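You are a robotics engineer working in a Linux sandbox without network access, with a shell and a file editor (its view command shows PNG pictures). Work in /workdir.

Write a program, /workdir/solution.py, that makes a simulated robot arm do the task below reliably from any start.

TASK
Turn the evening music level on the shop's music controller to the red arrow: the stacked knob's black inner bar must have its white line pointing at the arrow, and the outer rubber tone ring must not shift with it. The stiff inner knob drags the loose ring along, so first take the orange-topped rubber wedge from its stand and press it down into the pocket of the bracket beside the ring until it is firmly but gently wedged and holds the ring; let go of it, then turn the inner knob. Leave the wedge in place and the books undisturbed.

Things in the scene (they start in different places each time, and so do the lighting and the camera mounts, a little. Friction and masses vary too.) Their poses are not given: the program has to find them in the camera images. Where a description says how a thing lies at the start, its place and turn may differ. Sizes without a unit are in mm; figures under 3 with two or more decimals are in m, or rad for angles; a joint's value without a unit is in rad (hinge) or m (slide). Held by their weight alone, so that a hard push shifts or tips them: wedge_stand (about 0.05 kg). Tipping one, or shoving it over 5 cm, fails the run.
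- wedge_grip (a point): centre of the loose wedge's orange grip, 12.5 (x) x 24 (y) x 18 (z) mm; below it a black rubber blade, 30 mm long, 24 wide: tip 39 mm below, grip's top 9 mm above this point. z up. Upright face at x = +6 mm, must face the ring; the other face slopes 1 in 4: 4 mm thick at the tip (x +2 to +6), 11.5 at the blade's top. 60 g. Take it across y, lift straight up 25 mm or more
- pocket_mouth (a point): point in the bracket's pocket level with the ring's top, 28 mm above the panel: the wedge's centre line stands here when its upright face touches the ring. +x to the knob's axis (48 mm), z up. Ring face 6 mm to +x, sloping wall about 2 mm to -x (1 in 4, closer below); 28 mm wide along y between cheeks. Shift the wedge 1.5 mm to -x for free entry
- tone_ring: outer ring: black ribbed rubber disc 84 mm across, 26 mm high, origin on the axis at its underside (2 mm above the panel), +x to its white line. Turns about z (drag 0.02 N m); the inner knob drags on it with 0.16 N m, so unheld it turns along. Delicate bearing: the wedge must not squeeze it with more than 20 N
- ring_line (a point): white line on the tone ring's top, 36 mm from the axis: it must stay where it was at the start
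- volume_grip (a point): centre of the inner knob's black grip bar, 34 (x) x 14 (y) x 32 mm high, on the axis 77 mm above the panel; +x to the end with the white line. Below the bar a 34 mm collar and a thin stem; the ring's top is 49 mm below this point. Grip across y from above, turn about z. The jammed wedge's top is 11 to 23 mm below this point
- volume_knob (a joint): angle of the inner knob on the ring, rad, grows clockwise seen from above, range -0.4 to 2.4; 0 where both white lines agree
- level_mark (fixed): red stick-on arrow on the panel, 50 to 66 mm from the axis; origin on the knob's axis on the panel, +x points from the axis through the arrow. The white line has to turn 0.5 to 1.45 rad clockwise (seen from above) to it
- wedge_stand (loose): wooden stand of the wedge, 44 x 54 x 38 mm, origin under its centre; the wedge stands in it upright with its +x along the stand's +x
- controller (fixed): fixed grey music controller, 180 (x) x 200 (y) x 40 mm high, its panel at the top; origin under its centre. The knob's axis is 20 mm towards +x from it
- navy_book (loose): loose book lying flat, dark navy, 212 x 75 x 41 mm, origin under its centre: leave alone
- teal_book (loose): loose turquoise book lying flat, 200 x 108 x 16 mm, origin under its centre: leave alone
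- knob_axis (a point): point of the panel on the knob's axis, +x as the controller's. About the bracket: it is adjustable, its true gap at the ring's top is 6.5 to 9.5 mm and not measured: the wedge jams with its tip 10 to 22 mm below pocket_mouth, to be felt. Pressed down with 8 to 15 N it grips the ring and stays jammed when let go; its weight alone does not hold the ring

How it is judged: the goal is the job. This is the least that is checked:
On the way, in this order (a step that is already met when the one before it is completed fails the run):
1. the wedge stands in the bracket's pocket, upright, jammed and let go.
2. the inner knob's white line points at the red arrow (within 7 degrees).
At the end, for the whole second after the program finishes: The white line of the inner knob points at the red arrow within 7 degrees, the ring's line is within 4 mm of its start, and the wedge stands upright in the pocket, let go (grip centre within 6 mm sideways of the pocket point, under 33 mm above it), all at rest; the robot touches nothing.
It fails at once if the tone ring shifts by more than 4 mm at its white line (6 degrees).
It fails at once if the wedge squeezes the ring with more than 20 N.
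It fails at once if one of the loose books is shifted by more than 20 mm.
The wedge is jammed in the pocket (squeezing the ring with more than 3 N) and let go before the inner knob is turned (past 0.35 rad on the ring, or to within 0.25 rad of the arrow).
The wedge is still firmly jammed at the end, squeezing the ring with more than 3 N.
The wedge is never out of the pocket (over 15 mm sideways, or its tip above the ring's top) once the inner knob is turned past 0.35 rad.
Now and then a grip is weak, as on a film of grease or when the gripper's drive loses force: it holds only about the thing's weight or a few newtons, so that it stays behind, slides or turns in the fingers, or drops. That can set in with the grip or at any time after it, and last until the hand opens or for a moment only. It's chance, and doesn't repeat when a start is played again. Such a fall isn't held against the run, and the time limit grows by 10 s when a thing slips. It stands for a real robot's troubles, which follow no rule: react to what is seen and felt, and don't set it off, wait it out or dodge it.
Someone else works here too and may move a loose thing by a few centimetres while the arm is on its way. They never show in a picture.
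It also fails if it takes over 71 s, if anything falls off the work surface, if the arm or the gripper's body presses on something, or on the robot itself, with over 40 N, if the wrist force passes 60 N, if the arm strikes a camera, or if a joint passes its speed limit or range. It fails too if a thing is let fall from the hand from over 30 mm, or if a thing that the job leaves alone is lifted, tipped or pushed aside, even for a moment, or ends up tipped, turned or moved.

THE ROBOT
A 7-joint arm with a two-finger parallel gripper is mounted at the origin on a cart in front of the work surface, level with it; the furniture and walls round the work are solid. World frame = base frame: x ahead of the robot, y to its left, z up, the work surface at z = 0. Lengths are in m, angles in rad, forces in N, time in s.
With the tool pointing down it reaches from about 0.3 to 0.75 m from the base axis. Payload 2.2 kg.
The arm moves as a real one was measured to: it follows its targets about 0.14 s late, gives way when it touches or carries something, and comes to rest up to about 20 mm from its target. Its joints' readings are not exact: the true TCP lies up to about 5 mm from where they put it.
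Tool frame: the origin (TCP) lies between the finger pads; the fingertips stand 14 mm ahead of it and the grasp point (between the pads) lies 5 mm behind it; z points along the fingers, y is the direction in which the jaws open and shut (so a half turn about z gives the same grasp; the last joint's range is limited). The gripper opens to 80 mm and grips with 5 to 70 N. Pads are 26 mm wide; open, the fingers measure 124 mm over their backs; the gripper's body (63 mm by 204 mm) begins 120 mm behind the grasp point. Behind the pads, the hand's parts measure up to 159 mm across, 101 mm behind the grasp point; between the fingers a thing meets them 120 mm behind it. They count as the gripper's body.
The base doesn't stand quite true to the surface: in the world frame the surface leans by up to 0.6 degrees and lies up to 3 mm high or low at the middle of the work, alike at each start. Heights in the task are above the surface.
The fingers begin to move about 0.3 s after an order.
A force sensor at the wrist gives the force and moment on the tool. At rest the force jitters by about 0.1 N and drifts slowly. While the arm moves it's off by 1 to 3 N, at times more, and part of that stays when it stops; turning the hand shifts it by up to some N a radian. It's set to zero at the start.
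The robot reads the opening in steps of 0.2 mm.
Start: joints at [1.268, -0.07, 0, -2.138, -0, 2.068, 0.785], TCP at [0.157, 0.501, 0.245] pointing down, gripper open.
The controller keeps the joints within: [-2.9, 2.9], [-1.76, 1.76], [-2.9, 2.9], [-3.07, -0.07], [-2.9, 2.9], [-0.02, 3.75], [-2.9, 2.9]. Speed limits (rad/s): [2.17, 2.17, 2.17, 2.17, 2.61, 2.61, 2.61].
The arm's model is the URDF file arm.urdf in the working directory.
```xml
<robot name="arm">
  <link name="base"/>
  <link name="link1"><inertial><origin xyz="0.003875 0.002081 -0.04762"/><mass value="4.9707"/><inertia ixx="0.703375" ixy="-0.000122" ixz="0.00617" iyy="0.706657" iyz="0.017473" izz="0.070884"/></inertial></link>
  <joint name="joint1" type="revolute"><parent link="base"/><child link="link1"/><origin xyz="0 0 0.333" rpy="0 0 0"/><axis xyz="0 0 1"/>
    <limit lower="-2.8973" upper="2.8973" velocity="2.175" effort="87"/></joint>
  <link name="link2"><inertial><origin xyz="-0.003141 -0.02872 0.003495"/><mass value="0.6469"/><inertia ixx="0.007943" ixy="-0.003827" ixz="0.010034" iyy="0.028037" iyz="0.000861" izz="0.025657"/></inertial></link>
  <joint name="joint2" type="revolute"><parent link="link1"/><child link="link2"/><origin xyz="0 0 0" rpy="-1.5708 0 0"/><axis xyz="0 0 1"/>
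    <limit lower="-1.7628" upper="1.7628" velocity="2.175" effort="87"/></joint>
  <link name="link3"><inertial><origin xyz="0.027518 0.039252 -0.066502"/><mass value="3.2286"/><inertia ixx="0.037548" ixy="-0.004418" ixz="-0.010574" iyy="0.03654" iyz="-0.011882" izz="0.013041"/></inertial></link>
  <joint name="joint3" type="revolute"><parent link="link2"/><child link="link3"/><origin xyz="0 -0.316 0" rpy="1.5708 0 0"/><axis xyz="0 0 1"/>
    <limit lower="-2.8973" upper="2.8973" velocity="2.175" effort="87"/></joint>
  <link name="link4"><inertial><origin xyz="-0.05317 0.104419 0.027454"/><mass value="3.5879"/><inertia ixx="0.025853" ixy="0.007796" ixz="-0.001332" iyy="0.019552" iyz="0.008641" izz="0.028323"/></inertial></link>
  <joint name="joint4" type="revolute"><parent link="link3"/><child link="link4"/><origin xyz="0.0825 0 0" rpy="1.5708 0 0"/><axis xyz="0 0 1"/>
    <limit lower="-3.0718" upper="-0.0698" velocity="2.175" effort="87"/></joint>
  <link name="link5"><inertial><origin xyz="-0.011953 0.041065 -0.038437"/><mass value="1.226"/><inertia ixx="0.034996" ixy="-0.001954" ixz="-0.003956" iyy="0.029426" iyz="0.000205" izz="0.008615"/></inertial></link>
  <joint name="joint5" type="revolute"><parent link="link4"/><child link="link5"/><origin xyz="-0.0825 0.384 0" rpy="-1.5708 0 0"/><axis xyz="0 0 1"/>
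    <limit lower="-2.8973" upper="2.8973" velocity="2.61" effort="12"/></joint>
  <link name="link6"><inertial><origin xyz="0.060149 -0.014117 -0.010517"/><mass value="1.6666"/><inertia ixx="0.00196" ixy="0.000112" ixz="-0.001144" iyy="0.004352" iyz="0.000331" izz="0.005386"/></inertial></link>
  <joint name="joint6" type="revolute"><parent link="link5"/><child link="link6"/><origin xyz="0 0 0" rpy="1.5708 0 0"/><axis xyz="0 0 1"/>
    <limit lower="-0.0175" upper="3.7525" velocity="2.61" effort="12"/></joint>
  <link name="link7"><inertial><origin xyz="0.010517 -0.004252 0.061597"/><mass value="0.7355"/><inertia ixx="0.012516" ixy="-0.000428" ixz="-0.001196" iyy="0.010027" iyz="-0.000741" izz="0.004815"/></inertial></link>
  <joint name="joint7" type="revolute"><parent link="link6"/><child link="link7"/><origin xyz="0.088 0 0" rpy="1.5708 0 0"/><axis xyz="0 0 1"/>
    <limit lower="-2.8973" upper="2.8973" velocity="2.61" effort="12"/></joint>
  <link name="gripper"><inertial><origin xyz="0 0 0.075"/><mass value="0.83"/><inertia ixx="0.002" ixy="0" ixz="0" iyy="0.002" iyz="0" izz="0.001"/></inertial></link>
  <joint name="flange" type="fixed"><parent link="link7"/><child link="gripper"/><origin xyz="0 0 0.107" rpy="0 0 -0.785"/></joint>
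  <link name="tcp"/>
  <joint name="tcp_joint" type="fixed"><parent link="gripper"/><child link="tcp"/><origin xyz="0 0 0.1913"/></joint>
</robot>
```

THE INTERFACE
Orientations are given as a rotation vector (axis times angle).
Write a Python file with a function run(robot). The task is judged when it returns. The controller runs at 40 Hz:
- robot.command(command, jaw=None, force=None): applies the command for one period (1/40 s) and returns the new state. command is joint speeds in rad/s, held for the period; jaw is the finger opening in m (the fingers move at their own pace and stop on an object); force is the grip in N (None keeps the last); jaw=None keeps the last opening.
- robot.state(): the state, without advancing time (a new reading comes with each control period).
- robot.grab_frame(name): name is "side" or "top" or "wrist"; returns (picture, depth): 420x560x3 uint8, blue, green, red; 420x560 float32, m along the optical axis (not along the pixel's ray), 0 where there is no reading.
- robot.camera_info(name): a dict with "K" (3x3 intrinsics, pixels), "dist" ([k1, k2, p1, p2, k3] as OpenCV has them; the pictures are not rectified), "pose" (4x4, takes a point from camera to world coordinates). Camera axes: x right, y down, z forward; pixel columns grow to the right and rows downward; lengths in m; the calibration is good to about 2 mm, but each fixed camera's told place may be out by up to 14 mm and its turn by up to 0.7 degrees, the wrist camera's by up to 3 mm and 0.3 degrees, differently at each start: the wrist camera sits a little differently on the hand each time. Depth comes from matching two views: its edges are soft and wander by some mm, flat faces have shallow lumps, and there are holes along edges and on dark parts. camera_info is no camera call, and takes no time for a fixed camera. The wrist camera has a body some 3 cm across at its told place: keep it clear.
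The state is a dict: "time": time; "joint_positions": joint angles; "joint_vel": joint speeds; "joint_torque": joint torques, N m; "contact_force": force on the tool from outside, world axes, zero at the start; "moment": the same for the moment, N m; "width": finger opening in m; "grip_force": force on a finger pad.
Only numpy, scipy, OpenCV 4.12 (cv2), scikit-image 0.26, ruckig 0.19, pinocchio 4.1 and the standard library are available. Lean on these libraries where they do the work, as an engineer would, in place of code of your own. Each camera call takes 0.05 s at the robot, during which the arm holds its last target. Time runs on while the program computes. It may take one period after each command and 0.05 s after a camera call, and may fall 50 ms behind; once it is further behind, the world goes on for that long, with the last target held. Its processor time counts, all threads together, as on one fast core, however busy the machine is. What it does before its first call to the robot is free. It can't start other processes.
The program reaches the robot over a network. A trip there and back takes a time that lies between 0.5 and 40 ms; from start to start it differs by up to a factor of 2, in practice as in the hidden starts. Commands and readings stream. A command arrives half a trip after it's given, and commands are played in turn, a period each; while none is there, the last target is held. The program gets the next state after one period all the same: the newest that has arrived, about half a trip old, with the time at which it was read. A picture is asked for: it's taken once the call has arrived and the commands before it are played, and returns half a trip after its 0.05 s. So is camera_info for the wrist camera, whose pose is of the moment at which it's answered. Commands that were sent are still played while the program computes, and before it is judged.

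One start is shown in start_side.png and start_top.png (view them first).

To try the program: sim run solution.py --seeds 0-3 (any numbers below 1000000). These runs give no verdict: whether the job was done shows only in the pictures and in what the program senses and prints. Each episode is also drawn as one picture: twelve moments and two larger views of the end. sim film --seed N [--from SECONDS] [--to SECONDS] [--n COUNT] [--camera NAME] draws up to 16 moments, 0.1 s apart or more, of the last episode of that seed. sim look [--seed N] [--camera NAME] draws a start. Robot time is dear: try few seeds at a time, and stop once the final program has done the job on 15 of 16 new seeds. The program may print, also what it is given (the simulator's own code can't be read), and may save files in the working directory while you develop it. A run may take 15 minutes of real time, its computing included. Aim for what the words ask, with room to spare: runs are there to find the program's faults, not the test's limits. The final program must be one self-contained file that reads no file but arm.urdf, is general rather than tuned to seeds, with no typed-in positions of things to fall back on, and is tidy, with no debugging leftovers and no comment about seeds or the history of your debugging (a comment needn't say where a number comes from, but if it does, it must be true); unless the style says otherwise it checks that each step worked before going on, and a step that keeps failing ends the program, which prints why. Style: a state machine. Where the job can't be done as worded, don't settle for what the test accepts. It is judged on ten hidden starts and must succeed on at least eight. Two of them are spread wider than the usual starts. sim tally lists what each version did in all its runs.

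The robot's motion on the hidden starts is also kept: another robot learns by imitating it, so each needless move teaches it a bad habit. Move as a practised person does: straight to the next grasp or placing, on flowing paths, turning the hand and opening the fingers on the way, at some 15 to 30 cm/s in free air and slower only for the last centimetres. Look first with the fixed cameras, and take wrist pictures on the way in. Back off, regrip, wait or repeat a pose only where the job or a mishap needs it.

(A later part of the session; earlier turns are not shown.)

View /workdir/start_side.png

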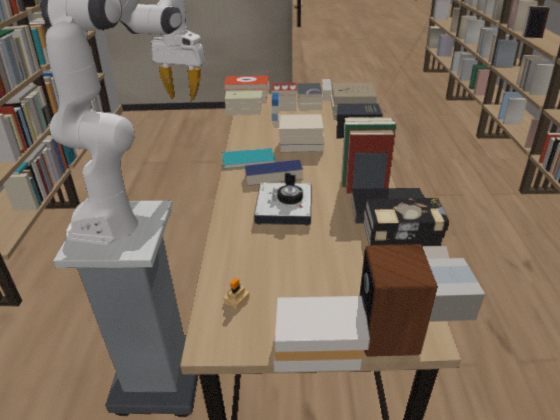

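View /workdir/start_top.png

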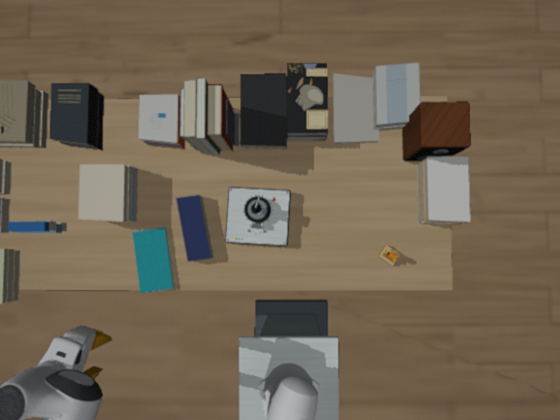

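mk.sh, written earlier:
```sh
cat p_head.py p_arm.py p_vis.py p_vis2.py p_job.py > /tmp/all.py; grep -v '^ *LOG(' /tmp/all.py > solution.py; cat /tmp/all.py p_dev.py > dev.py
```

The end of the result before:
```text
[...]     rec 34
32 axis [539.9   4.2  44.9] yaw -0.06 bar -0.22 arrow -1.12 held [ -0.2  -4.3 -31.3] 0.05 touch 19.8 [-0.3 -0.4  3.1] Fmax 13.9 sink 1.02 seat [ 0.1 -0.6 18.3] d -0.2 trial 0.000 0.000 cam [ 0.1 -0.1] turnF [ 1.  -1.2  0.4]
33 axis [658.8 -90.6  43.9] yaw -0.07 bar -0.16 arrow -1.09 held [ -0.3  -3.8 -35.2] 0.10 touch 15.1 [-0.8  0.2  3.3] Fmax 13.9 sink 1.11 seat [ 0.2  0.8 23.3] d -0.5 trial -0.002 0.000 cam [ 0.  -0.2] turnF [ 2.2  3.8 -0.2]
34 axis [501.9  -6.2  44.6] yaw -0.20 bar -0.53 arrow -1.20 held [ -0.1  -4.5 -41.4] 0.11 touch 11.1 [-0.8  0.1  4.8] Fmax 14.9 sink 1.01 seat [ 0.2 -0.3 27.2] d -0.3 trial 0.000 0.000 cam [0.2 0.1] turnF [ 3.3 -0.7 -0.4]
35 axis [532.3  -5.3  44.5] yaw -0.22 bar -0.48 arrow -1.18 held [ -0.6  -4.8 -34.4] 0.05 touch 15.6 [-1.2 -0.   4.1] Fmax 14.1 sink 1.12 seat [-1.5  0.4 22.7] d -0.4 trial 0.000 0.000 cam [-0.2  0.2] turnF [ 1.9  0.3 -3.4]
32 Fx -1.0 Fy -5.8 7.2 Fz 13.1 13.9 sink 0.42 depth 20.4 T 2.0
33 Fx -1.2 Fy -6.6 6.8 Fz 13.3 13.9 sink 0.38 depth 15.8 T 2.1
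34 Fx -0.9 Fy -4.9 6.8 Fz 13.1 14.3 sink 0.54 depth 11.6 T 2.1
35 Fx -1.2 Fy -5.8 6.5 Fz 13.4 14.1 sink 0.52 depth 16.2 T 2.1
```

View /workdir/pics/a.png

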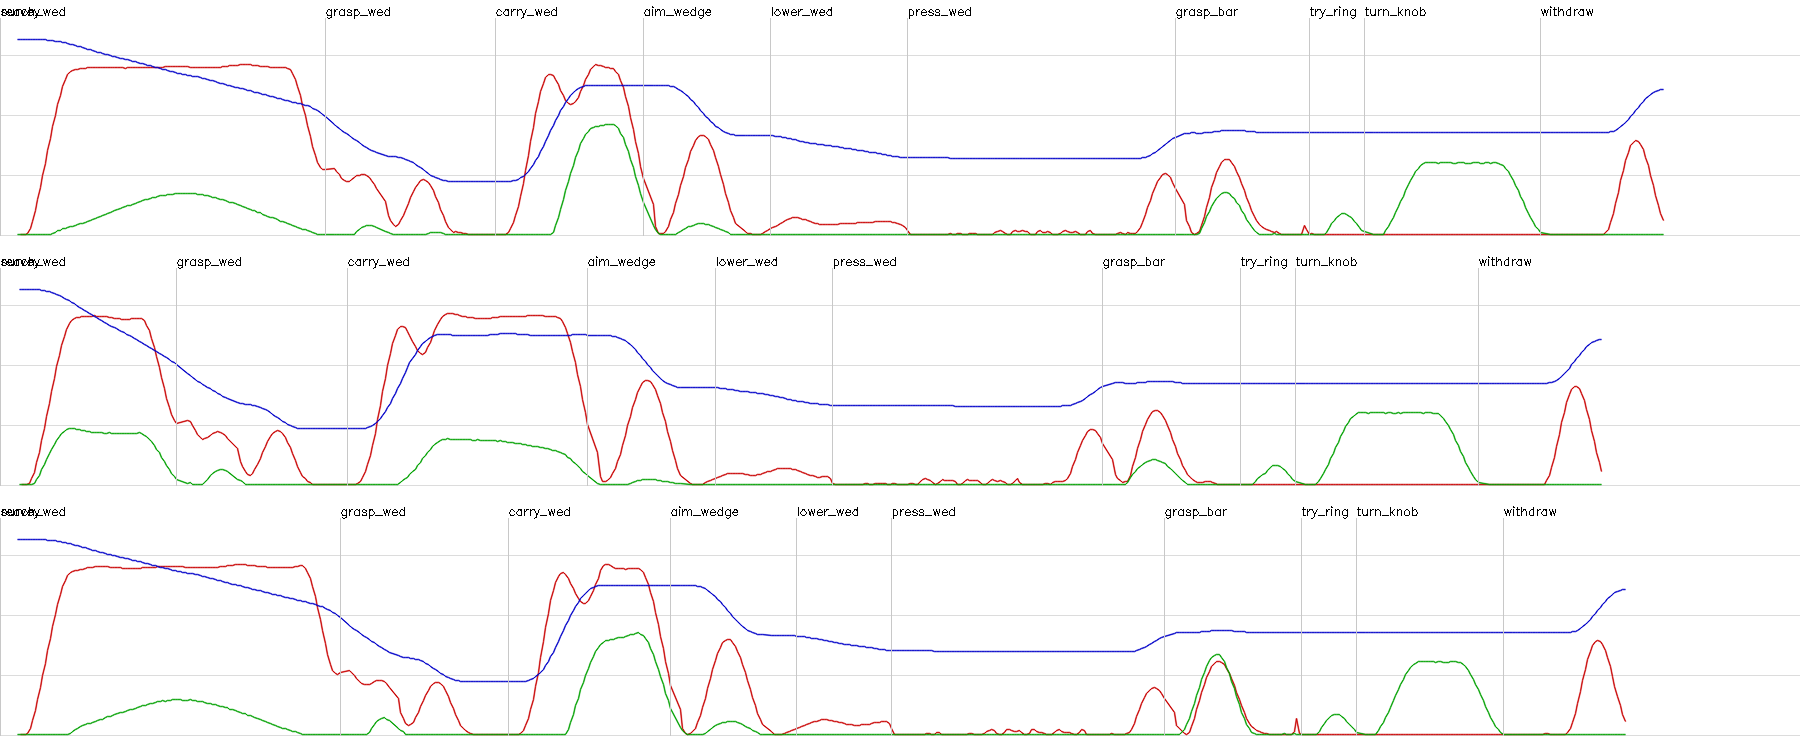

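```bash
cd /workdir; python3 show.py 31 | sed -n '/pick_up/,$p' | cut -c1-190; python3 show.py 30 | tail -1;python3 show.py 30 | grep ' grip '|tail -1; python3 show.py 35 | grep -e seated -e ' grip'; python3 - <<'E'
exec(open('t2.py').read().rsplit('if __name__',1)[0])
R_,fr,view=load(35);v=view(5);p=v.picture.copy();p[v.orange()>0]=(255,0,255)
cv2.imwrite('pics/a.png',cv2.resize(np.hstack([v.picture[200:320,220:340],p[200:320,220:340]]),None,fx=4,fy=4,interpolation=0))
E
sim film --seed 14 --from 17 --to 24 --n 8 --camera wrist
```

View /workdir/pics/a.png

View /workdir/pics/part_3_14.png

```text
8.24 STEP pick_up_fallen
9.47 fallen [ 0.4392 -0.2245  0.0172] 1.0858148705635997 [(np.float64(-11.3), np.float64(10.9)), (np.float64(-11.0), np.float64(10.6)), (np.float64(-11.3), np.float64(10.9)), (np.float64(-11
9.47 slopes -0.2552399602614128 -0.260564687999896
9.47 fallen Fallen(centre=array([ 0.4392, -0.2245,  0.011 ]), yaw=np.float64(1.0858148705635997), pitch=np.float64(-1.3158994088366998), spin=0.0)
9.47 plan [ 0.4387 -0.2255  0.0245  1.0858 -0.6579] [ 0.618  -0.2005  0.0661  0.6648  0.6579]
12.92 felt [ 0.0001 -0.0003 -0.0056 -0.0002 -0.0006] [-0.0027  0.2247  1.5796]
13.54 STEP stand_wedge_up
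17.49 placed [-0.0008 -0.001   0.016   0.002   0.0058] [0.1366 0.3673 4.2222]
19.12 placed [-0.0016  0.0022  0.0158  0.0011  0.001 ] [0.5205 0.5417 5.6308]
20.72 placed [ 0.0012 -0.0018  0.016   0.0041  0.0003] [ 0.3298 -0.0099  4.0073]
22.32 placed [-0.003   0.0039  0.0159  0.0007  0.0008] [ 0.1119 -0.259   4.2494]
23.92 placed [ 0.0027 -0.0036  0.016   0.0038 -0.0009] [-0.119   0.6023  4.873 ]
8.29 fallen Fallen(centre=array([0.3857, 0.2371, 0.0156]), yaw=np.float64(0.4232466247985453), pitch=np.float64(-1.3032778415946988), spin=0.0)
2.50 grip Grip(centre=array([0.467 , 0.3069, 0.0663]), yaw=np.float64(0.21341478454362495), misfit=np.float64(0.0001698689933145238))
1.94 grip Grip(centre=array([0.4537, 0.3323, 0.0662]), yaw=np.float64(-0.3920576590721945), misfit=np.float64(0.00035760567528860237))
2.43 grip Grip(centre=array([0.4534, 0.3319, 0.0665]), yaw=np.float64(-0.40387954988202424), misfit=np.float64(0.00021121921359582886))
10.71 seated [-1.5332  0.3907 22.6893] 0.016706990737313243 0.016310691416263588 13.745906237365299 0.0012099851891775452
picture: /workdir/pics/part_3_14.png
```

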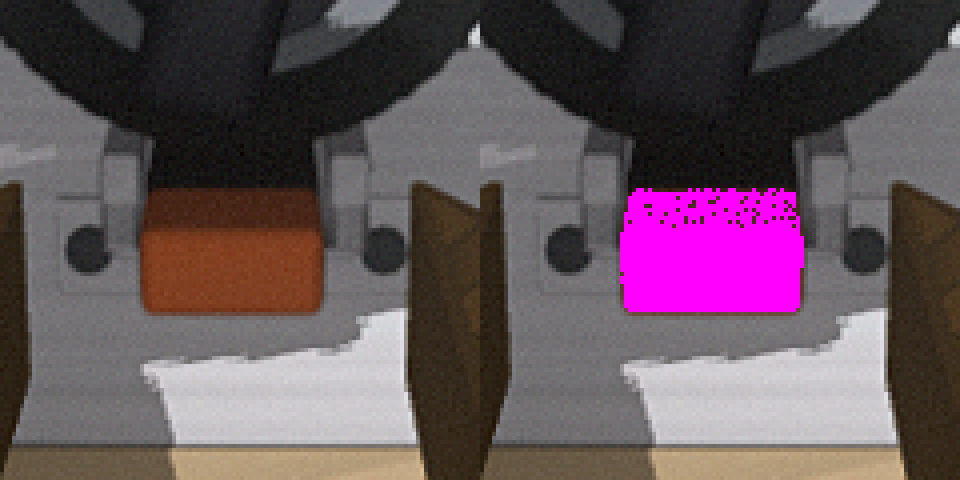

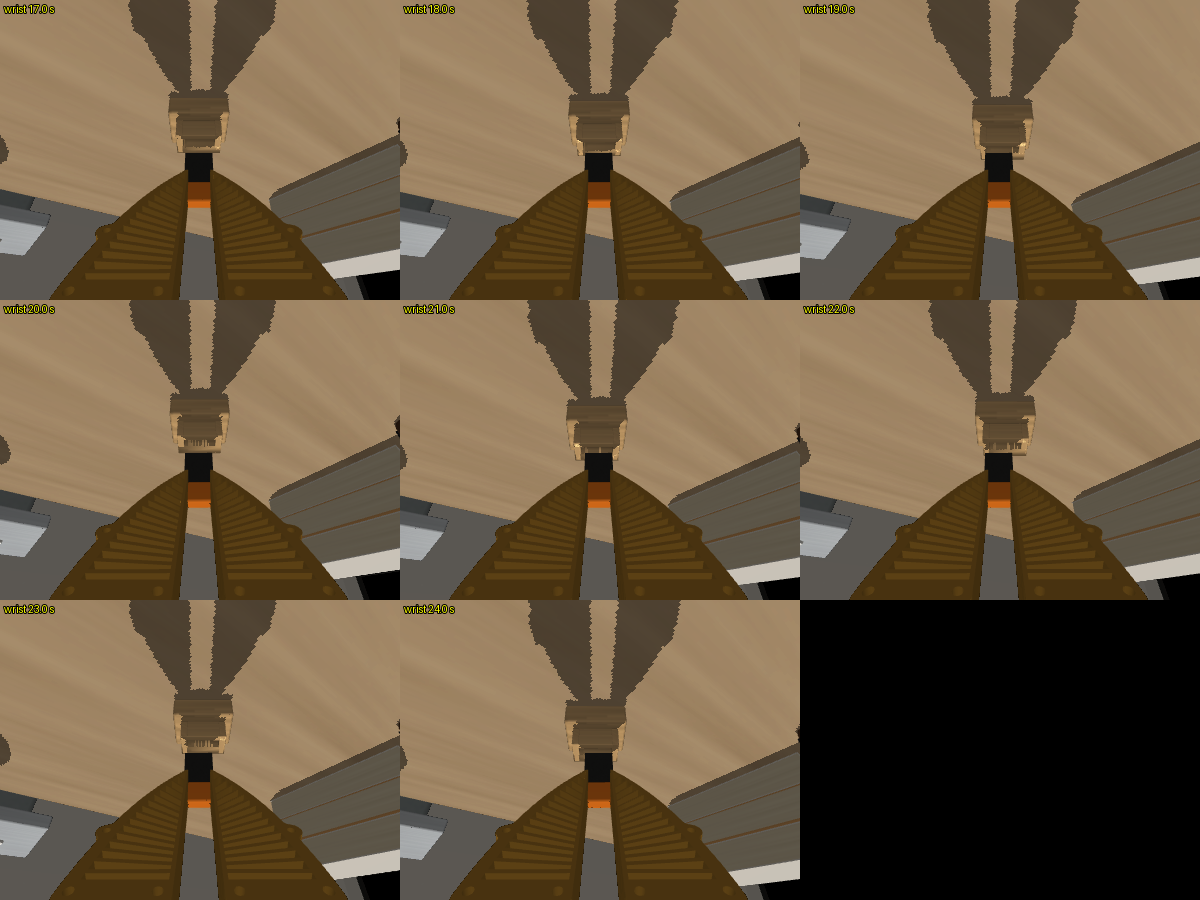

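```bash
cd /workdir; python3 - <<'E'
from rp import *
between('p_vis.py',"        hsv = cv2.cvtColor(self.picture, cv2.COLOR_BGR2HSV)\n        fingers","    def distance",'''        picture = cv2.medianBlur(self.picture, 3)
        blue, green, red = cv2.split(picture.astype(np.float32))
        plain = (red > 1.62 * green + 2) & (green > 1.12 * blue) & (red > 38)
        fingers = (self.depth < 0.2) & (np.abs(self.camera.rays[..., 0]) > 0.085)
        bleached = cv2.inRange(cv2.cvtColor(picture, cv2.COLOR_BGR2HSV), (4, 145, 185), (28, 255, 255)) > 0
        return np.uint8(plain | (bleached & ~fingers))

''')
rep('p_job.py',("WIND_UP = 0.025","WIND_UP = 0.015"),
('''        side = heading(self.stand.yaw + np.pi / 2)
        for nudge in (0.0, 2.5 * MM, -2.5 * MM, 5 * MM, -5 * MM):
            arm.move(self.place + np.r_[nudge * side + 24 * MM * UP, 0, 0], 0.7, overlap=0.2)''',
'''        to_world = pin.rpy.rpyToMatrix(0, 0, self.stand.yaw) * MM
        # The blade's tip is 4 mm off the grip's centre; the later tries feel round for the slot.
        for x, y in ((-4, 0), (-4, 2.5), (-4, -2.5), (-8, 0), (0, 0), (-4, 5), (-4, -5)):
            arm.move(self.place + np.r_[to_world @ [x, y, 24], 0, 0], 0.6, overlap=0.2)'''))
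E
cat > t12.py <<'E'
exec(open('t2.py').read().rsplit('if __name__',1)[0])
import glob
H=[]
def LOG(*a):
    if a[0]=='heldfit': H.append(a[1:])
for i in [8,9,10,11,12,13,14,17,18,20,21,22,23,24,26,27,28,29]+list(range(31,len(glob.glob('d/r*.pkl')))):
    R_,fr,view=load(i);T=np.array([f[3]['time'] for f in fr]);o=[];h=[]
    for l in R_['log']:
        k=np.argmin([abs(f[2]['time']-l[0]) for f in fr])
        if l[1] in('grip','seated'):
            v=view(k);t=time.time();g=find_standing_grip(v,fk(fr[k][2]['joint_positions'])[:3,3],.15);t=time.time()-t;o.append(g.misfit*1e3 if g else np.nan)
        if l[1]=='heldfit':
            w=find_held_wedge(view(k,True));h.append(((H[-1][0]-l[2])*[1,1,1e3]).round(2).tolist()+[float(abs(H[-1][1]).max().round(2))] if w else None)
    print(i,np.array(o),h[:2])
print(t)
E
python3 -W ignore t12.py; cat > t13.py <<'E'
exec(open('solution.py').read())
import pickle
np.set_printoptions(precision=2,suppress=True)
R=pickle.load(open('d/r30.pkl','rb'))
class Rb:
    def state(s): return R['states'][-15][0]
j=Job.__new__(Job);j.arm=a=Arm(Rb(),pin.buildModelFromUrdf('arm.urdf'));j.stand=Grip(np.array([.467,.3069,.0663]),.213,0)
def cf(poses):
    q,start=a.wanted[-1],a.goal
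    for n,end in enumerate(poses):
        for pose in np.linspace(start,end,25)[1:]:
            last,q=q,a.solve(pose,q)
            if not a.in_range(q,.06) or abs(q-last).max()>.35:
                if abs(poses[0][3])<1 and abs(poses[-1][3])<1: print(n,pose,q,abs(q-last).max())
                return False
        start=end
    return True
a.can_follow=cf
print(j.plan_righting(Fallen(np.array([.3857,.2371,.0156]),.423,-1.303,0)))
E
sh mk.sh; python3 t13.py 2>&1 | grep -v '^ '
```

```text
8 [0.25 0.16 0.21] [[1.4, 0.0, -0.03, 0.08], [1.4, -0.01, 0.12, 0.06]]
9 [0.24 0.1  0.19] [[1.4, -0.01, 0.06, 0.12], [1.4, -0.01, -0.05, 0.12]]
10 [0.22 0.19 0.25] [[1.35, -0.01, -1.56, 0.04], [1.4, 0.01, -0.06, 0.06]]
11 [0.17 0.2  0.2 ] [[1.4, -0.0, -0.15, 0.02], [1.39, -0.02, -0.13, 0.0]]
12 [0.25 0.21 0.13] [[1.4, -0.01, 0.18, 0.15], [1.4, -0.01, -0.08, 0.14]]
13 [0.15 0.1  0.22] [[1.4, -0.0, 0.04, 0.07], [1.4, -0.01, 0.18, 0.04]]
14 [0.22 0.19 0.14] [[1.4, 0.01, 0.02, 0.1], [1.4, -0.0, -0.05, 0.09]]
17 [0.15 0.14 0.14 0.11 0.12] [[0.0, 0.01, 0.07, 0.05], [0.0, 0.0, 0.06, 0.08]]
18 [0.18 0.13 0.21 0.12 0.16] [[-0.0, -0.0, 0.04, 0.01], [0.0, 0.01, 0.13, 0.01]]
20 [0.31 0.22 0.5  0.52] []
21 [0.2  0.18] [[0.0, -0.01, -0.05, 0.06]]
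22 [0.29 0.16 0.26 0.24] [[0.1, -0.0, 3.33, 0.1], [-0.14, -0.02, -4.26, 0.1]]
23 [0.21 0.17 0.13] [[0.04, -0.01, 1.52, 0.08], [0.05, -0.0, 1.72, 0.25]]
24 [0.22 0.22 0.25 0.17] [[0.04, -0.0, 1.52, 0.03], [-0.0, 0.0, -0.04, 0.03]]
26 [0.2  0.17 0.17] [[-0.0, -0.0, -0.01, 0.02], [-0.0, -0.0, -0.01, 0.02]]
27 [0.19 0.19 0.24] [[-0.0, -0.0, -0.07, 0.05], [-0.0, -0.0, -0.0, 0.06]]
28 [0.18 0.17 0.17] [[0.0, 0.0, -0.0, 0.09], [0.01, -0.01, 0.26, 0.08]]
29 [0.18 0.13 0.17] [[-0.0, -0.0, -0.0, 0.09], [-0.0, -0.0, -0.03, 0.09]]
31 [0.4  0.24] []
32 [0.2  0.17 0.14] [[0.04, -0.01, 1.5, 0.0], [0.0, 0.0, 0.02, 0.05]]
33 [0.23 0.21 0.29] [[-0.01, -0.02, -0.06, 0.14], [-0.0, -0.01, -0.13, 0.1]]
34 [0.19 0.24 0.16] [[-0.0, -0.0, -0.05, 0.12], [0.0, -0.0, 0.06, 0.11]]
35 [0.39 0.21 0.27] [[-0.0, -0.01, 0.14, 0.05], [0.0, 0.0, -0.01, 0.05]]
0.0059719085693359375
1 [ 0.38  0.24  0.15  0.42 -0.65] [ 0.36 -0.26  0.   -2.73 -2.14  3.19  2.87] 0.14773124121078585
1 [ 0.39  0.24  0.05  0.42 -0.46] [ 0.37  0.09  0.   -2.58 -2.13  3.17  2.86] 0.11531361537589513
0 [ 0.38  0.23  0.18  0.38 -0.71] [ 0.34 -0.45  0.   -2.88 -1.72  3.17  2.47] 0.3874990362839199
Traceback (most recent call last):
StepFailed: the fallen wedge lies where the arm can't set it upright
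```

```bash
cd /workdir; python3 - <<'E'
from rp import *
rep('p_arm.py',('"""Joint angles for a pose, with the third joint kept at zero."""','"""Joint angles for a pose, with the third and fifth joints as near zero as it allows."""'),
('''pin.log3(rotation @ tcp[:3, :3].T), -q[2]]
            q = q + np.linalg.solve(np.vstack([self.jacobian(q, self.tcp_id), np.eye(7)[2]]), error)''','''pin.log3(rotation @ tcp[:3, :3].T), -POSTURE @ q]
            q = q + np.linalg.lstsq(np.vstack([self.jacobian(q, self.tcp_id), POSTURE]), error, rcond=None)[0]'''),
("HAND_DOWN = np","POSTURE = np.diag([0, 0, 2e-3, 0, 1e-3, 0, 0])[[2, 4]]\nHAND_DOWN = np"))
E
sh mk.sh; python3 t13.py 2>&1 | grep -v '^ '; python3 osim.py p_arm.py "[(.6,3)]" | head -2;  f(){ grep -v -e drawn -e printed -e '^[0-9] run'; }
(cat dev.py; echo DELAY=0.35; cat drop.py) > exp.py; sim run exp.py --seeds 9,14,19 | f
```

```text
0 [ 0.38  0.24  0.18  0.4  -0.6 ] [ 0.39 -0.51  0.16 -3.02 -0.27  3.11  1.2 ] 0.048683431038826
1 [ 0.39  0.24  0.09  0.42 -0.46] [-0.02 -0.14  0.64 -2.95  0.09  3.27  0.9 ] 0.504940252150025
0 [ 0.37  0.23  0.18  0.34 -0.56] [ 0.4  -0.53  0.17 -3.02 -0.35  3.04  1.35] 0.05940232589867511
Traceback (most recent call last):
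StepFailed: the fallen wedge lies where the arm can't set it upright
0.6 3 1 2 [0.6 0.7 0.2] [0.4 0.1 1.5] [0.3 0.1 0.3] [1.  0.2 1. ] [0.  0.2 0.7] [0.  0.3 0.2] [0.6 0.3]
0.6 3 1 1 [1.3 1.9 0.6] [0.8 0.3 0.7] [0.7 0.4 1.2] [1.  1.4 0.9] [0.6 0.7 1. ] [0.1 0.2 0.5] [1.  0.9]
seed 9: ran (10.06 s, 0.08 s of it while the program computed)
  peaks (forces smoothed over 0.04 s; joint_speed as a share of its limit): {'wrist_N': 2.27, 'joint_speed': 0.25}
    Trying again: the wedge slipped out of the fingers.
    Trying again: the wedge wasn't in view.
    Stopped: the fallen wedge lies where the arm can't set it upright.
    rec 36
seed 14: ran (28.59 s)
  peaks (forces smoothed over 0.04 s; joint_speed as a share of its limit): {'wrist_N': 5.04, 'joint_speed': 0.77}
    Trying again: the wedge slipped out of the fingers.
    Trying again: the wedge wasn't in view.
    Stopped: the wedge won't go back into its stand.
    rec 37
seed 19: ran (81.1 s, 0.16 s of it while the program computed)
  peaks (forces smoothed over 0.04 s; joint_speed as a share of its limit): {'wrist_N': 4.81, 'joint_speed': 0.83}
    Trying again: the wedge slipped out of the fingers.
    Trying again: the wedge wasn't in view.
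    Trying again: the wedge isn't standing in its stand.
    Trying again: the wedge wasn't under the hand.
    Trying again: the wedge isn't standing in its stand.
    Trying again: the wedge isn't standing in its stand.
    Trying again: the fallen wedge doesn't lie flat and free.
    Trying again: the fallen wedge doesn't lie flat and free.
    Trying again: the fallen wedge doesn't lie flat and free.
    Stopped: the wedge isn't standing in its stand, 4 times.
    rec 38
```

```bash
cd /workdir; python3 show.py 37 | sed -n '/pick_up/,$p' | cut -c1-150; python3 show.py 38 | sed -n '/pick_up/,$p' | cut -c1-150 | head -48; python3 - <<'E'
exec(open('t2.py').read().rsplit('if __name__',1)[0])
R_,fr,view=load(20);v=view(5);c=np.array([.467,.3069,.038]);y=.213
g=c+np.arange(.03,-.03,-.0001)[:,None,None]*heading(y)+np.arange(.035,-.035,-.0001)[None,:,None]*heading(y+np.pi/2)
im=np.dstack([v.sample(v.picture[...,k].astype(np.float32),g+.004*UP) for k in range(3)]).astype(np.uint8);cv2.drawMarker(im,(350,300),(0,0,255));cv2.imwrite('pics/a.png',im)
L=(v.points-c)@pin.rpy.rpyToMatrix(0,0,y)*1e3
print([(x,round(float(np.nanmedian(L[...,2][(abs(L[...,0]-x)<.7)&(abs(L[...,1])<8)])),1)) for x in range(-24,25,2)])
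E
sim film --seed 19 --from 15 --to 26 --n 12 --camera wrist
```

View /workdir/pics/a.png

View /workdir/pics/part_4_19.png

```text
8.24 STEP pick_up_fallen
9.52 fallen [ 0.4353 -0.2369  0.0174] 1.1022317694113548 [(np.float64(-11.8), np.float64(10.8)), (np.float64(-11.1), np.float64(10.5)), (np.float64(-1
9.52 slopes -0.2618044610554031 -0.27463194409631164
9.52 fallen Fallen(centre=array([ 0.4353, -0.2369,  0.0111]), yaw=np.float64(1.1022317694113548), pitch=np.float64(-1.3027723267211273), spin=0.0)
9.52 plan [ 0.4348 -0.2378  0.0247  1.1022 -0.6514] [ 0.618  -0.2004  0.0661  0.669   0.6514]
12.94 felt [ 0.0002 -0.     -0.0057  0.0002  0.0004] [-0.2818  0.2062  1.5918]
13.57 STEP stand_wedge_up
17.54 placed [-0.0039 -0.0032  0.0156  0.0024  0.0051] [0.0121 1.0522 5.1412]
19.07 placed [-0.0047 -0.0006  0.0154  0.0014  0.001 ] [0.0832 0.4271 5.1   ]
20.64 placed [-0.0019 -0.0044  0.0157  0.0036  0.0005] [-0.0156  0.4527  3.085 ]
22.14 placed [-0.0063 -0.0041  0.0157  0.0012 -0.0008] [-0.341   1.156   4.3239]
23.87 placed [-0.0005  0.      0.0145  0.0028  0.0034] [0.0865 0.0459 3.586 ]
25.42 placed [-0.0061  0.0013  0.0153  0.0002  0.0002] [0.0791 0.0456 6.5033]
26.97 placed [-0.0001 -0.0064  0.0155  0.0032 -0.0004] [-0.9489  0.7422  4.0264]
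7.48 STEP pick_up_fallen
8.53 fallen [0.4499 0.1494 0.0186] 0.4885066637703951 [(np.float64(-11.1), np.float64(12.1)), (np.float64(-11.0), np.float64(11.6)), (np.float64(-10.9
8.53 slopes -0.24653911726147587 -0.26123505357078697
8.53 fallen Fallen(centre=array([0.4499, 0.1494, 0.0124]), yaw=np.float64(0.4885066637703951), pitch=np.float64(-1.3152717661329525), spin=0.0)
8.53 plan [ 0.4521  0.1506  0.0252  0.4885 -0.4603] [ 0.5416  0.1898  0.0638 -0.4353  0.8549]
12.52 felt [ 0.0003  0.0001 -0.005  -0.0001 -0.0007] [-0.9996 -0.0607  3.5168]
13.12 STEP stand_wedge_up
18.54 placed [-0.0038  0.0017  0.0011 -0.0014  0.0012] [ 0.0913 -0.4056  1.1449]
21.22 STEP reach_wedge
21.82 grip Grip(centre=array([0.494 , 0.1779, 0.0101]), yaw=np.float64(0.6308669197638617), misfit=np.float64(0.0013086536301183508))
21.82 STEP seek_wedge
22.81 seek Grip(centre=array([0.4933, 0.1779, 0.0096]), yaw=np.float64(0.6389195157287078), misfit=np.float64(0.0012927064048298934))
22.81 STEP pick_up_fallen
23.95 fallen [0.4941 0.1775 0.0188] 0.7828369630211252 [(np.float64(-11.9), np.float64(12.0)), (np.float64(-12.1), np.float64(12.0)), (np.float64(-11.
23.95 slopes -0.24490718048822316 -0.27268452020096545
23.95 fallen Fallen(centre=array([0.4941, 0.1775, 0.0126]), yaw=np.float64(0.7828369630211252), pitch=np.float64(-1.3045840708118326), spin=0.0)
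23.95 plan [ 0.4933  0.1768  0.0261  0.7828 -0.6523] [ 0.5413  0.1899  0.0676 -0.4353  0.6523]
28.28 felt [ 0.0004 -0.     -0.0053 -0.0004 -0.0014] [-0.6518 -0.332   2.6976]
28.88 STEP stand_wedge_up
33.86 placed [-0.0033  0.0019  0.0012 -0.0008  0.0012] [0.3954 0.3278 0.9591]
36.21 STEP reach_wedge
36.78 grip None
36.78 STEP reach_wedge
37.77 grip Grip(centre=array([0.4778, 0.1733, 0.0098]), yaw=np.float64(0.5786787211832038), misfit=np.float64(0.0010541639339693282))
37.77 STEP seek_wedge
38.77 seek Grip(centre=array([0.4779, 0.1735, 0.0098]), yaw=np.float64(0.5875288050872642), misfit=np.float64(0.0011363050333987636))
38.77 STEP pick_up_fallen
39.86 fallen [0.4788 0.1729 0.0186] 0.6776504799221555 [(np.float64(-11.3), np.float64(11.5)), (np.float64(-11.3), np.float64(11.5)), (np.float64(-11.
39.86 slopes -0.26492829661842465 -0.2584289408039039
39.86 fallen Fallen(centre=array([0.4788, 0.1729, 0.0124]), yaw=np.float64(0.6776504799221555), pitch=np.float64(-1.317900410799862), spin=0.0)
39.86 plan [ 0.4778  0.1721  0.0259 -2.4639  0.659 ] [ 0.5096  0.2046  0.0675  2.7063 -0.659 ]
44.41 felt [ 0.0003 -0.     -0.0055 -0.0001  0.0004] [-0.1758 -0.0632  2.0894]
45.03 STEP stand_wedge_up
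52.76 placed [-0.0034  0.002   0.0013 -0.0003 -0.0006] [0.3262 0.1432 1.2641]
57.28 STEP reach_wedge
57.86 grip Grip(centre=array([0.4455, 0.2317, 0.0102]), yaw=np.float64(-0.33381610452149424), misfit=np.float64(0.0003132320489530118))
57.86 STEP seek_wedge
58.85 seek Grip(centre=array([0.4449, 0.232 , 0.0099]), yaw=np.float64(-0.3398869381136649), misfit=np.float64(0.0003780336322491805))
58.85 STEP pick_up_fallen
60.07 fallen [0.4475 0.2316 0.0193] -0.5305180591485382 [(np.float64(-11.5), np.float64(10.0)), (np.float64(-11.3), np.float64(10.2)), (np.float64(-11
60.07 fallen None
60.07 STEP seek_wedge
60.73 seek Grip(centre=array([0.4469, 0.2319, 0.0104]), yaw=np.float64(-0.4103562075593974), misfit=np.float64(0.0015694993071530296))
60.73 STEP pick_up_fallen
61.40 fallen [0.4473 0.2314 0.0194] -0.4941697488582956 [(np.float64(-11.3), np.float64(10.3)), (np.float64(-11.1), np.float64(10.3)), (np.float64(-11
61.40 fallen None
61.40 STEP seek_wedge
62.07 seek Grip(centre=array([0.4467, 0.2317, 0.0105]), yaw=np.float64(-0.38979086828830134), misfit=np.float64(0.0014572276263688118))
[(-24, -29.8), (-22, -21.6), (-20, -10.5), (-18, -9.8), (-16, -10.1), (-14, -9.7), (-12, 5.9), (-10, 7.8), (-8, 7.7), (-6, 8.0), (-4, 7.2), (-2, 3.0), (0, -3.2), (2, -8.9), (4, -10.2), (6, -9.2), (8, 6.1), (10, 7.9), (12, 6.5), (14, 2.5), (16, -3.1), (18, -8.2), (20, -10.2), (22, -12.1), (24, -15.3)]
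picture: /workdir/pics/part_4_19.png
<stdin>:4: RuntimeWarning: invalid value encountered in cast
```

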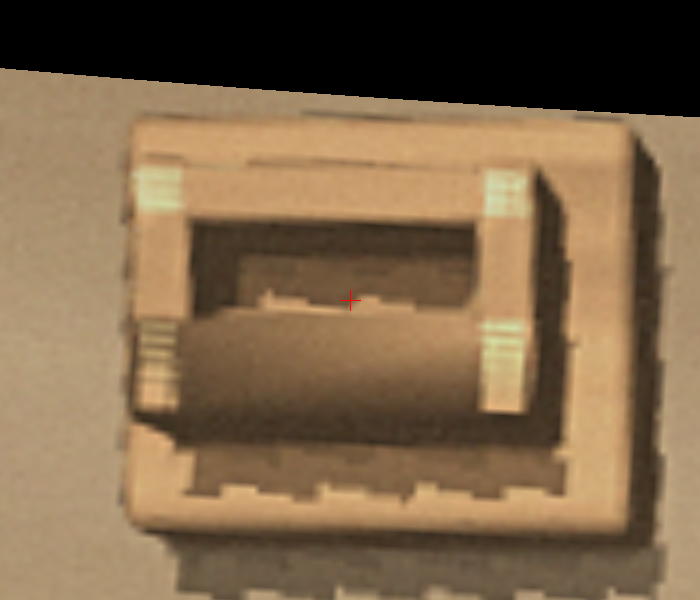

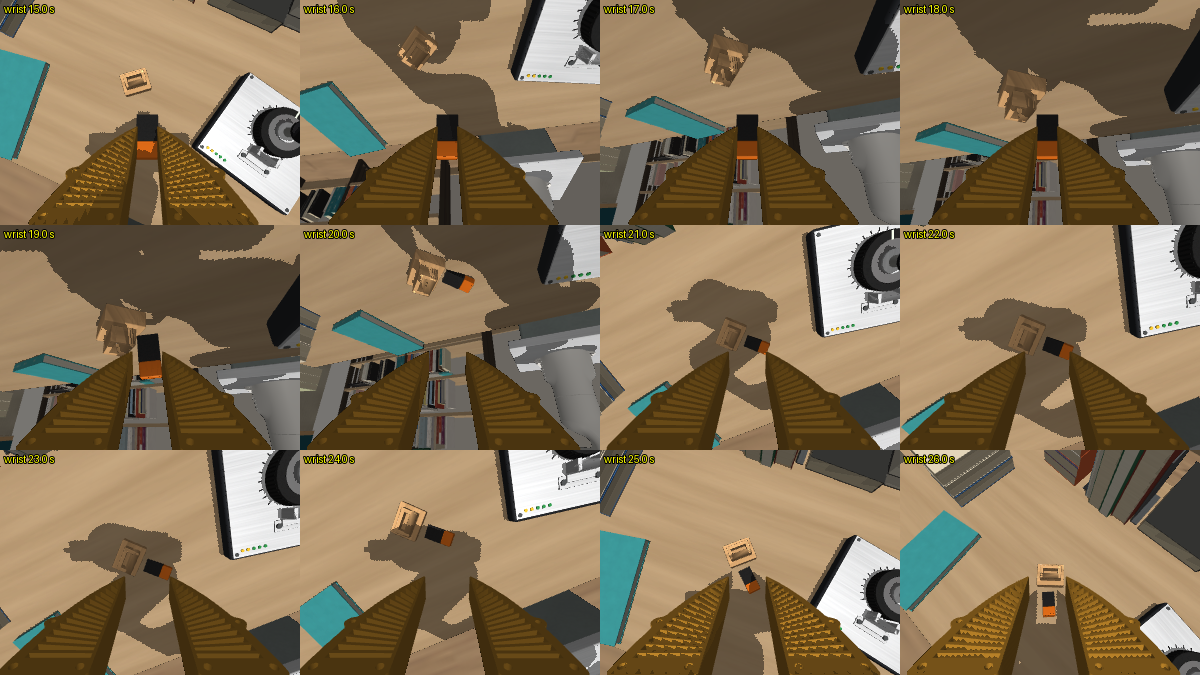

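```bash
cd /workdir; python3 - <<'E'
from rp import *
open('p_vis2.py','a').write('''def find_empty_stand(view, last):
    """Where the grip would be with the wedge back in its stand, from the rim round the stand's slot."""
    level = last.centre[2] - STAND_GRIP_HEIGHT + STAND_HEIGHT
    mask = np.uint8((np.abs(view.height - level) < 4 * MM) & (view.distance(last.centre) < 80 * MM))
    for blob in blobs(cv2.morphologyEx(mask, cv2.MORPH_CLOSE, np.ones((7, 7), np.uint8)), 200):
        centre, size, degrees = cv2.minAreaRect(np.float32(view.points[blob & (mask > 0)][:, :2]))
        LOG('stand', centre, size, degrees)
        if 18 * MM < min(size) < 31 * MM < max(size) < 45 * MM:
            yaw = np.radians(degrees + (90 if size[0] > size[1] else 0))
            return Grip(np.r_[centre, last.centre[2]], last.yaw + wrap(yaw - last.yaw, np.pi), 0.0)
    return None


''')
rep('p_vis.py',("STAND_GRIP_HEIGHT =","STAND_HEIGHT = 38 * MM\nSTAND_GRIP_HEIGHT ="))
rep('p_job.py',('''        self.rise_to(HAND_CLEARANCE)
        over = np.r_[self.grip.centre[:2], HAND_CLEARANCE] - 35 * MM * heading(arm.goal[3])
        arm.move(hand_pose(over, arm.goal[3]), overlap=0.2)
        arm.run()
        fallen = find_fallen_wedge(self.look(), self.grip.centre)
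''','''        stand = find_empty_stand(self.look_down_on(self.stand.centre), self.stand)
        LOG('standpose', stand, self.stand)
        if stand is None:
            raise StepFailed("the wedge has fallen and its stand can't be found")
        self.stand = stand
        fallen = find_fallen_wedge(self.look_down_on(self.grip.centre), self.grip.centre)
'''),
('''            return self.again(self.seek_wedge, "the fallen wedge doesn't lie flat and free")''','''            raise StepFailed("the fallen wedge doesn't lie flat and free")'''),
("    def pick_up_fallen",'''    def look_down_on(self, point):
        arm = self.arm
        self.rise_to(HAND_CLEARANCE)
        arm.move(hand_pose(np.r_[point[:2], HAND_CLEARANCE] - 35 * MM * heading(arm.goal[3]), arm.goal[3]), overlap=0.2)
        arm.run()
        return self.look()

    def pick_up_fallen'''),
("        # The blade's tip is 4 mm off the grip's centre; the later tries feel round for the slot.\n        for x, y in ((-4, 0), (-4, 2.5), (-4, -2.5), (-8, 0), (0, 0), (-4, 5), (-4, -5)):",
 "        # The later tries feel round for the slot.\n        for x, y in ((0, 0), (4, 0), (-4, 0), (0, 3), (0, -3), (8, 0), (4, 3), (4, -3)):"))
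E
sh mk.sh; f(){ grep -v -e drawn -e printed -e '^[0-9] run'; }
(cat dev.py; echo DELAY=0.35; cat drop.py) > exp.py; sim run exp.py --seeds 14,19 | f; for i in 39 40; do python3 show.py $i | grep -e stand -e placed -e felt| cut -c1-250; done
```

```text
seed 14: ran (10.87 s)
  peaks (forces smoothed over 0.04 s; joint_speed as a share of its limit): {'wrist_N': 2.33, 'joint_speed': 0.35}
    Trying again: the wedge slipped out of the fingers.
    Trying again: the wedge wasn't in view.
    Traceback (most recent call last):
      File "/workdir/exp.py", line 1245, in run
        try: _run(Rec(robot))
             ~~~~^^^^^^^^^^^^
      File "/workdir/exp.py", line 1222, in run
        job.run()
        ~~~~~~~^^
      File "/workdir/exp.py", line 724, in run
        step = step()
      File "/workdir/exp.py", line 1068, in pick_up_fallen
        stand = find_empty_stand(self.look_down_on(self.stand.centre), self.stand)
      File "/workdir/exp.py", line 671, in find_empty_stand
        centre, size, degrees = cv2.minAreaRect(np.float32(view.points[blob & (mask > 0)][:, :2]))
                                ~~~~~~~~~~~~~~~^^^^^^^^^^^^^^^^^^^^^^^^^^^^^^^^^^^^^^^^^^^^^^^^^^^
    cv2.error: OpenCV(4.12.0) /io/opencv/modules/imgproc/src/convhull.cpp:143: error: (-215:Assertion failed) total >= 0 && (depth == CV_32F || depth == CV_32S) in function 'convexHull'
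    
    
    rec 40
seed 19: ran (10.05 s)
  peaks (forces smoothed over 0.04 s; joint_speed as a share of its limit): {'wrist_N': 2.48, 'joint_speed': 0.3}
    Trying again: the wedge slipped out of the fingers.
    Trying again: the wedge wasn't in view.
    Traceback (most recent call last):
      File "/workdir/exp.py", line 1245, in run
        try: _run(Rec(robot))
             ~~~~^^^^^^^^^^^^
      File "/workdir/exp.py", line 1222, in run
        job.run()
        ~~~~~~~^^
      File "/workdir/exp.py", line 724, in run
        step = step()
      File "/workdir/exp.py", line 1068, in pick_up_fallen
        stand = find_empty_stand(self.look_down_on(self.stand.centre), self.stand)
      File "/workdir/exp.py", line 671, in find_empty_stand
        centre, size, degrees = cv2.minAreaRect(np.float32(view.points[blob & (mask > 0)][:, :2]))
                                ~~~~~~~~~~~~~~~^^^^^^^^^^^^^^^^^^^^^^^^^^^^^^^^^^^^^^^^^^^^^^^^^^^
    cv2.error: OpenCV(4.12.0) /io/opencv/modules/imgproc/src/convhull.cpp:143: error: (-215:Assertion failed) total >= 0 && (depth == CV_32F || depth == CV_32S) in function 'convexHull'
    
    
    rec 39
```

```bash
cd /workdir; cat mk.sh; wc -l p_*.py solution.py; grep -n "minAreaRect" p_*.py; cat p_head.py p_arm.py
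```

```bash
cd /workdir; cat p_vis.py p_vis2.py
```

```bash
cd /workdir; cat p_job.py
```

```text
cat p_head.py p_arm.py p_vis.py p_vis2.py p_job.py > /tmp/all.py; grep -v '^ *LOG(' /tmp/all.py > solution.py; cat /tmp/all.py p_dev.py > dev.py
   204 p_arm.py
   200 p_arm_old.py
    25 p_dev.py
    39 p_head.py
   548 p_job.py
   329 p_vis.py
   106 p_vis2.py
  1203 solution.py
  2654 total
p_vis.py:172:    centre, _, degrees = cv2.minAreaRect(view.on_level(view.rays[body], z)[:, :2].astype(np.float32))
p_vis2.py:99:        centre, size, degrees = cv2.minAreaRect(np.float32(view.points[blob & (mask > 0)][:, :2]))
"""Jam the tone ring with the rubber wedge, then turn the inner knob to the red arrow."""
from collections import Counter, deque
from dataclasses import dataclass
from itertools import product

import cv2
import numpy as np
import pinocchio as pin
from scipy.optimize import least_squares

cv2.setNumThreads(1)

DT = 1 / 40
CAMERA_TIME = 0.05
FINGER_DELAY = 0.3
MM = 1e-3
UP = np.array([0.0, 0.0, 1.0])


class StepFailed(Exception):
    """A step can't be done; the message says why."""


def wrap(angle, period=2 * np.pi):
    return (angle + period / 2) % period - period / 2


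def heading(yaw):
    return np.array([np.cos(yaw), np.sin(yaw), 0.0])


def bearing(vector):
    return np.arctan2(vector[1], vector[0])


def transform(matrix, points):
    return points @ matrix[:3, :3].T + matrix[:3, 3]


# ---------------------------------------------------------------- the arm

# The arm's own controller is a soft spring and damper, in joint space and at the flange.
JOINT_STIFFNESS = np.diag([40.0, 30, 50, 25, 35, 25, 10])
JOINT_DAMPING = np.diag([4.0, 6, 5, 5, 3, 2, 1])
FLANGE_STIFFNESS = np.diag([400.0] * 3 + [15.0] * 3)
FLANGE_DAMPING = np.diag([37.0] * 3 + [2.0] * 3)
JOINT_FRICTION = np.array([0.8, 1.35, 0.8, 0.88, 0.8, 0.48, 0.37])
JOINT_LOAD = np.array([-0.1, -1.5, -0.2, 0.8, 0.0, 0.1, 0.0])
JOINT_CRUISE = np.array([1.1] * 4 + [1.5] * 3)  # strokes slow down where a joint would go faster
POSITION_GAIN, TRIM_GAIN = 0.6, 3.0
COMMAND_LIMIT = np.array([1.6] * 4 + [2.1] * 3)
ROTOR_INERTIA = np.diag([0.18, 0.3, 0.2, 0.18, 0.05, 0.05, 0.03])
READING_LAG = 3  # periods between a command and the reading that shows it
SPEED, TURN_SPEED, RAMP_TIME = 0.28, 1.2, 0.5
POSTURE = np.diag([0, 0, 2e-3, 0, 1e-3, 0, 0])[[2, 4]]
HAND_DOWN = np.diag([1.0, -1.0, -1.0])


def hand_pose(position, yaw, pitch=0.0):
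    """A pose as the arm takes it: x, y, z, yaw, pitch (0 with the fingers down)."""
    return np.r_[position, yaw, pitch]


def hand_rotation(pose):
    return pin.rpy.rpyToMatrix(0.0, pose[4], pose[3]) @ HAND_DOWN


@dataclass
class Stroke:
    """A straight step with smooth ramps at both ends and a steady speed between them."""
    start: float
    span: float
    step: np.ndarray

    def offset(self, time):
        ramp = min(RAMP_TIME, self.span / 2)

        def run_up(t):
            return t - ramp / 2 if t > ramp else max(t - ramp / np.pi * np.sin(np.pi * t / ramp), 0.0) / 2 * (t > 0)

        t = time - self.start
        return self.step * (run_up(t) - run_up(t - self.span + ramp)) / (self.span - ramp)


class Arm:
    """Follows a sum of overlapping strokes, making up for the joints' lag and friction.

    While `soft` it doesn't correct its position: it gives way, and presses with the force `push`."""

    def __init__(self, robot, model):
        self.robot, self.model, self.data = robot, model, model.createData()
        self.tcp_id, self.flange_id = model.getFrameId("tcp"), model.getFrameId("gripper")
        self.state = robot.state()
        self.target = self.q.copy()
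        self.wanted = deque([self.q.copy()] * (READING_LAG + 2), maxlen=READING_LAG + 2)
        self.base = self.measured_pose()
        self.strokes = []
        self.clock, self.pace = 0.0, 1.0
        self.trim = JOINT_LOAD.copy()
        self.correction = np.zeros(7)
        self.soft = False
        self.push = np.zeros(3)
        self.jaw, self.grip = None, None
        self.forces = deque([self.state["contact_force"]] * 8, maxlen=8)
        self.force_zero = np.zeros(3)

    @property
    def q(self):
        return self.state["joint_positions"]

    @property
    def width(self):
        return self.state["width"]

    @property
    def force(self):
        return (self.forces[-1] + self.forces[-2]) / 2 - self.force_zero

    @property
    def goal(self):
        return self.base + sum(stroke.step for stroke in self.strokes)

    @property
    def time_left(self):
        return max([stroke.start + stroke.span - self.clock for stroke in self.strokes], default=0.0)

    def tare(self):
        self.force_zero = np.mean(self.forces, axis=0)

    def tcp(self, q=None):
        pin.framesForwardKinematics(self.model, self.data, self.q if q is None else q)
        return self.data.oMf[self.tcp_id].homogeneous.copy()

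    def measured_pose(self):
        tcp = self.tcp()
        _, pitch, yaw = pin.rpy.matrixToRpy(tcp[:3, :3] @ HAND_DOWN)
        upright_yaw = self.q[0] + self.q[2] - self.q[6] + np.pi / 4
        return hand_pose(tcp[:3, 3], upright_yaw + wrap(yaw - upright_yaw), pitch)

    def jacobian(self, q, frame):
        return pin.computeFrameJacobian(self.model, self.data, q, frame, pin.LOCAL_WORLD_ALIGNED)

    def solve(self, pose, q, rounds=2):
        """Joint angles for a pose, with the third and fifth joints as near zero as it allows."""
        rotation = hand_rotation(pose)
        for _ in range(rounds):
            tcp = self.tcp(q)
            error = np.r_[pose[:3] - tcp[:3, 3], pin.log3(rotation @ tcp[:3, :3].T), -POSTURE @ q]
            q = q + np.linalg.lstsq(np.vstack([self.jacobian(q, self.tcp_id), POSTURE]), error, rcond=None)[0]
        return q

    def can_follow(self, poses):
        """Whether straight moves through the poses keep the joints in range and at ordinary speeds."""
        q, start = self.wanted[-1], self.goal
        for end in poses:
            for pose in np.linspace(start, end, 25)[1:]:
                last, q = q, self.solve(pose, q)
                if not self.in_range(q, 0.06) or np.abs(q - last).max() > 0.35:
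                    return False
            start = end
        return True

    def in_range(self, q, margin):
        return np.all((q > self.model.lowerPositionLimit + margin) & (q < self.model.upperPositionLimit - margin))

    def reference(self):
        return self.base + sum(stroke.offset(self.clock) for stroke in self.strokes)

    def move(self, pose, least=0.5, overlap=None):
        """Adds a stroke from the present goal to the pose: now, or `overlap` seconds before the others end."""
        step = pose - self.goal
        cruise = max(np.linalg.norm(step[:3]) / SPEED, np.abs(step[3:]).max() / TURN_SPEED)
        delay = 0.0 if overlap is None else max(self.time_left - overlap, 0.0)
        self.strokes.append(Stroke(self.clock + delay, max(least, cruise + RAMP_TIME), step))

    def shift(self, offset, least=0.5, overlap=None):
        self.move(self.goal + np.r_[offset, 0, 0], least, overlap)

    def stop(self, soft=False):
        """Drops all strokes and any push, and stays where the hand is."""
        self.strokes, self.base, self.soft, self.push = [], self.measured_pose(), soft, np.zeros(3)
        self.wanted.extend([self.solve(self.base, self.q)] * self.wanted.maxlen)

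    def brake(self):
        """Slows to a halt along the present path."""
        for pace in np.linspace(1, 0, 12):
            self.tick(pace)
        self.strokes, self.base = [], self.reference()

    def tick(self, pace=1.0):
        self.clock += pace * self.pace * DT
        while done := [i for i, stroke in enumerate(self.strokes) if stroke.start + stroke.span <= self.clock]:
            self.base = self.base + self.strokes.pop(done[0]).step
        before, q = self.wanted[-2], self.wanted[-1]
        after = self.solve(self.reference(), q)
        if not self.in_range(after, 0.02):
            raise StepFailed("the move would take a joint to its limit")
        self.wanted.append(after)
        speed = (after - before) / (2 * DT)
        acceleration = (after - 2 * q + before) / DT**2
        error = 0.75 * self.wanted[0] + 0.25 * self.wanted[1] - self.q
        haste = max(np.abs(speed / JOINT_CRUISE).max(), 1e-3)
        self.pace += 0.4 * (min(self.pace / haste, self.pace + 0.1, 1.0) - self.pace)

        flange = self.jacobian(q, self.flange_id)
        stiffness = JOINT_STIFFNESS + flange.T @ FLANGE_STIFFNESS @ flange
        damping = JOINT_DAMPING + flange.T @ FLANGE_DAMPING @ flange
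        if self.soft:
            feedback = 0.8 * JOINT_FRICTION * np.tanh(speed / 0.01)
        else:
            feedback = 0.8 * JOINT_FRICTION * np.tanh(speed / 0.01 + error / 0.0015) + POSITION_GAIN * stiffness @ error
            self.trim += DT * TRIM_GAIN * stiffness @ np.clip(error, -0.004, 0.004)
            self.trim = np.clip(self.trim, JOINT_LOAD - 1.5 * JOINT_FRICTION, JOINT_LOAD + 1.5 * JOINT_FRICTION)
        self.correction += 0.5 * (feedback - self.correction)
        torque = damping @ speed + self.trim + self.correction + self.jacobian(q, self.tcp_id)[:3].T @ self.push
        torque += (pin.crba(self.model, self.data, q) + ROTOR_INERTIA) @ np.clip(acceleration, -4, 4)
        target = np.clip(q + np.linalg.solve(stiffness, torque),
                         self.model.lowerPositionLimit + 0.01, self.model.upperPositionLimit - 0.01)
        command = np.clip((target - self.target) / DT, -COMMAND_LIMIT, COMMAND_LIMIT)
        self.target += command * DT
        self.state = self.robot.command(command, jaw=self.jaw, force=self.grip)
        self.forces.append(self.state["contact_force"])

    def wait(self, seconds):
        for _ in range(round(seconds / DT)):
            self.tick()

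    def run(self, left=0.0, unless=lambda: False):
        """Goes on until the strokes have only so many seconds left; False if cut short."""
        while self.time_left > left:
            self.tick()
            if unless():
                return False
        return True

    def wait_for(self, condition, timeout):
        for _ in range(round(timeout / DT)):
            if condition():
                return True
            self.tick()
        return condition()
```

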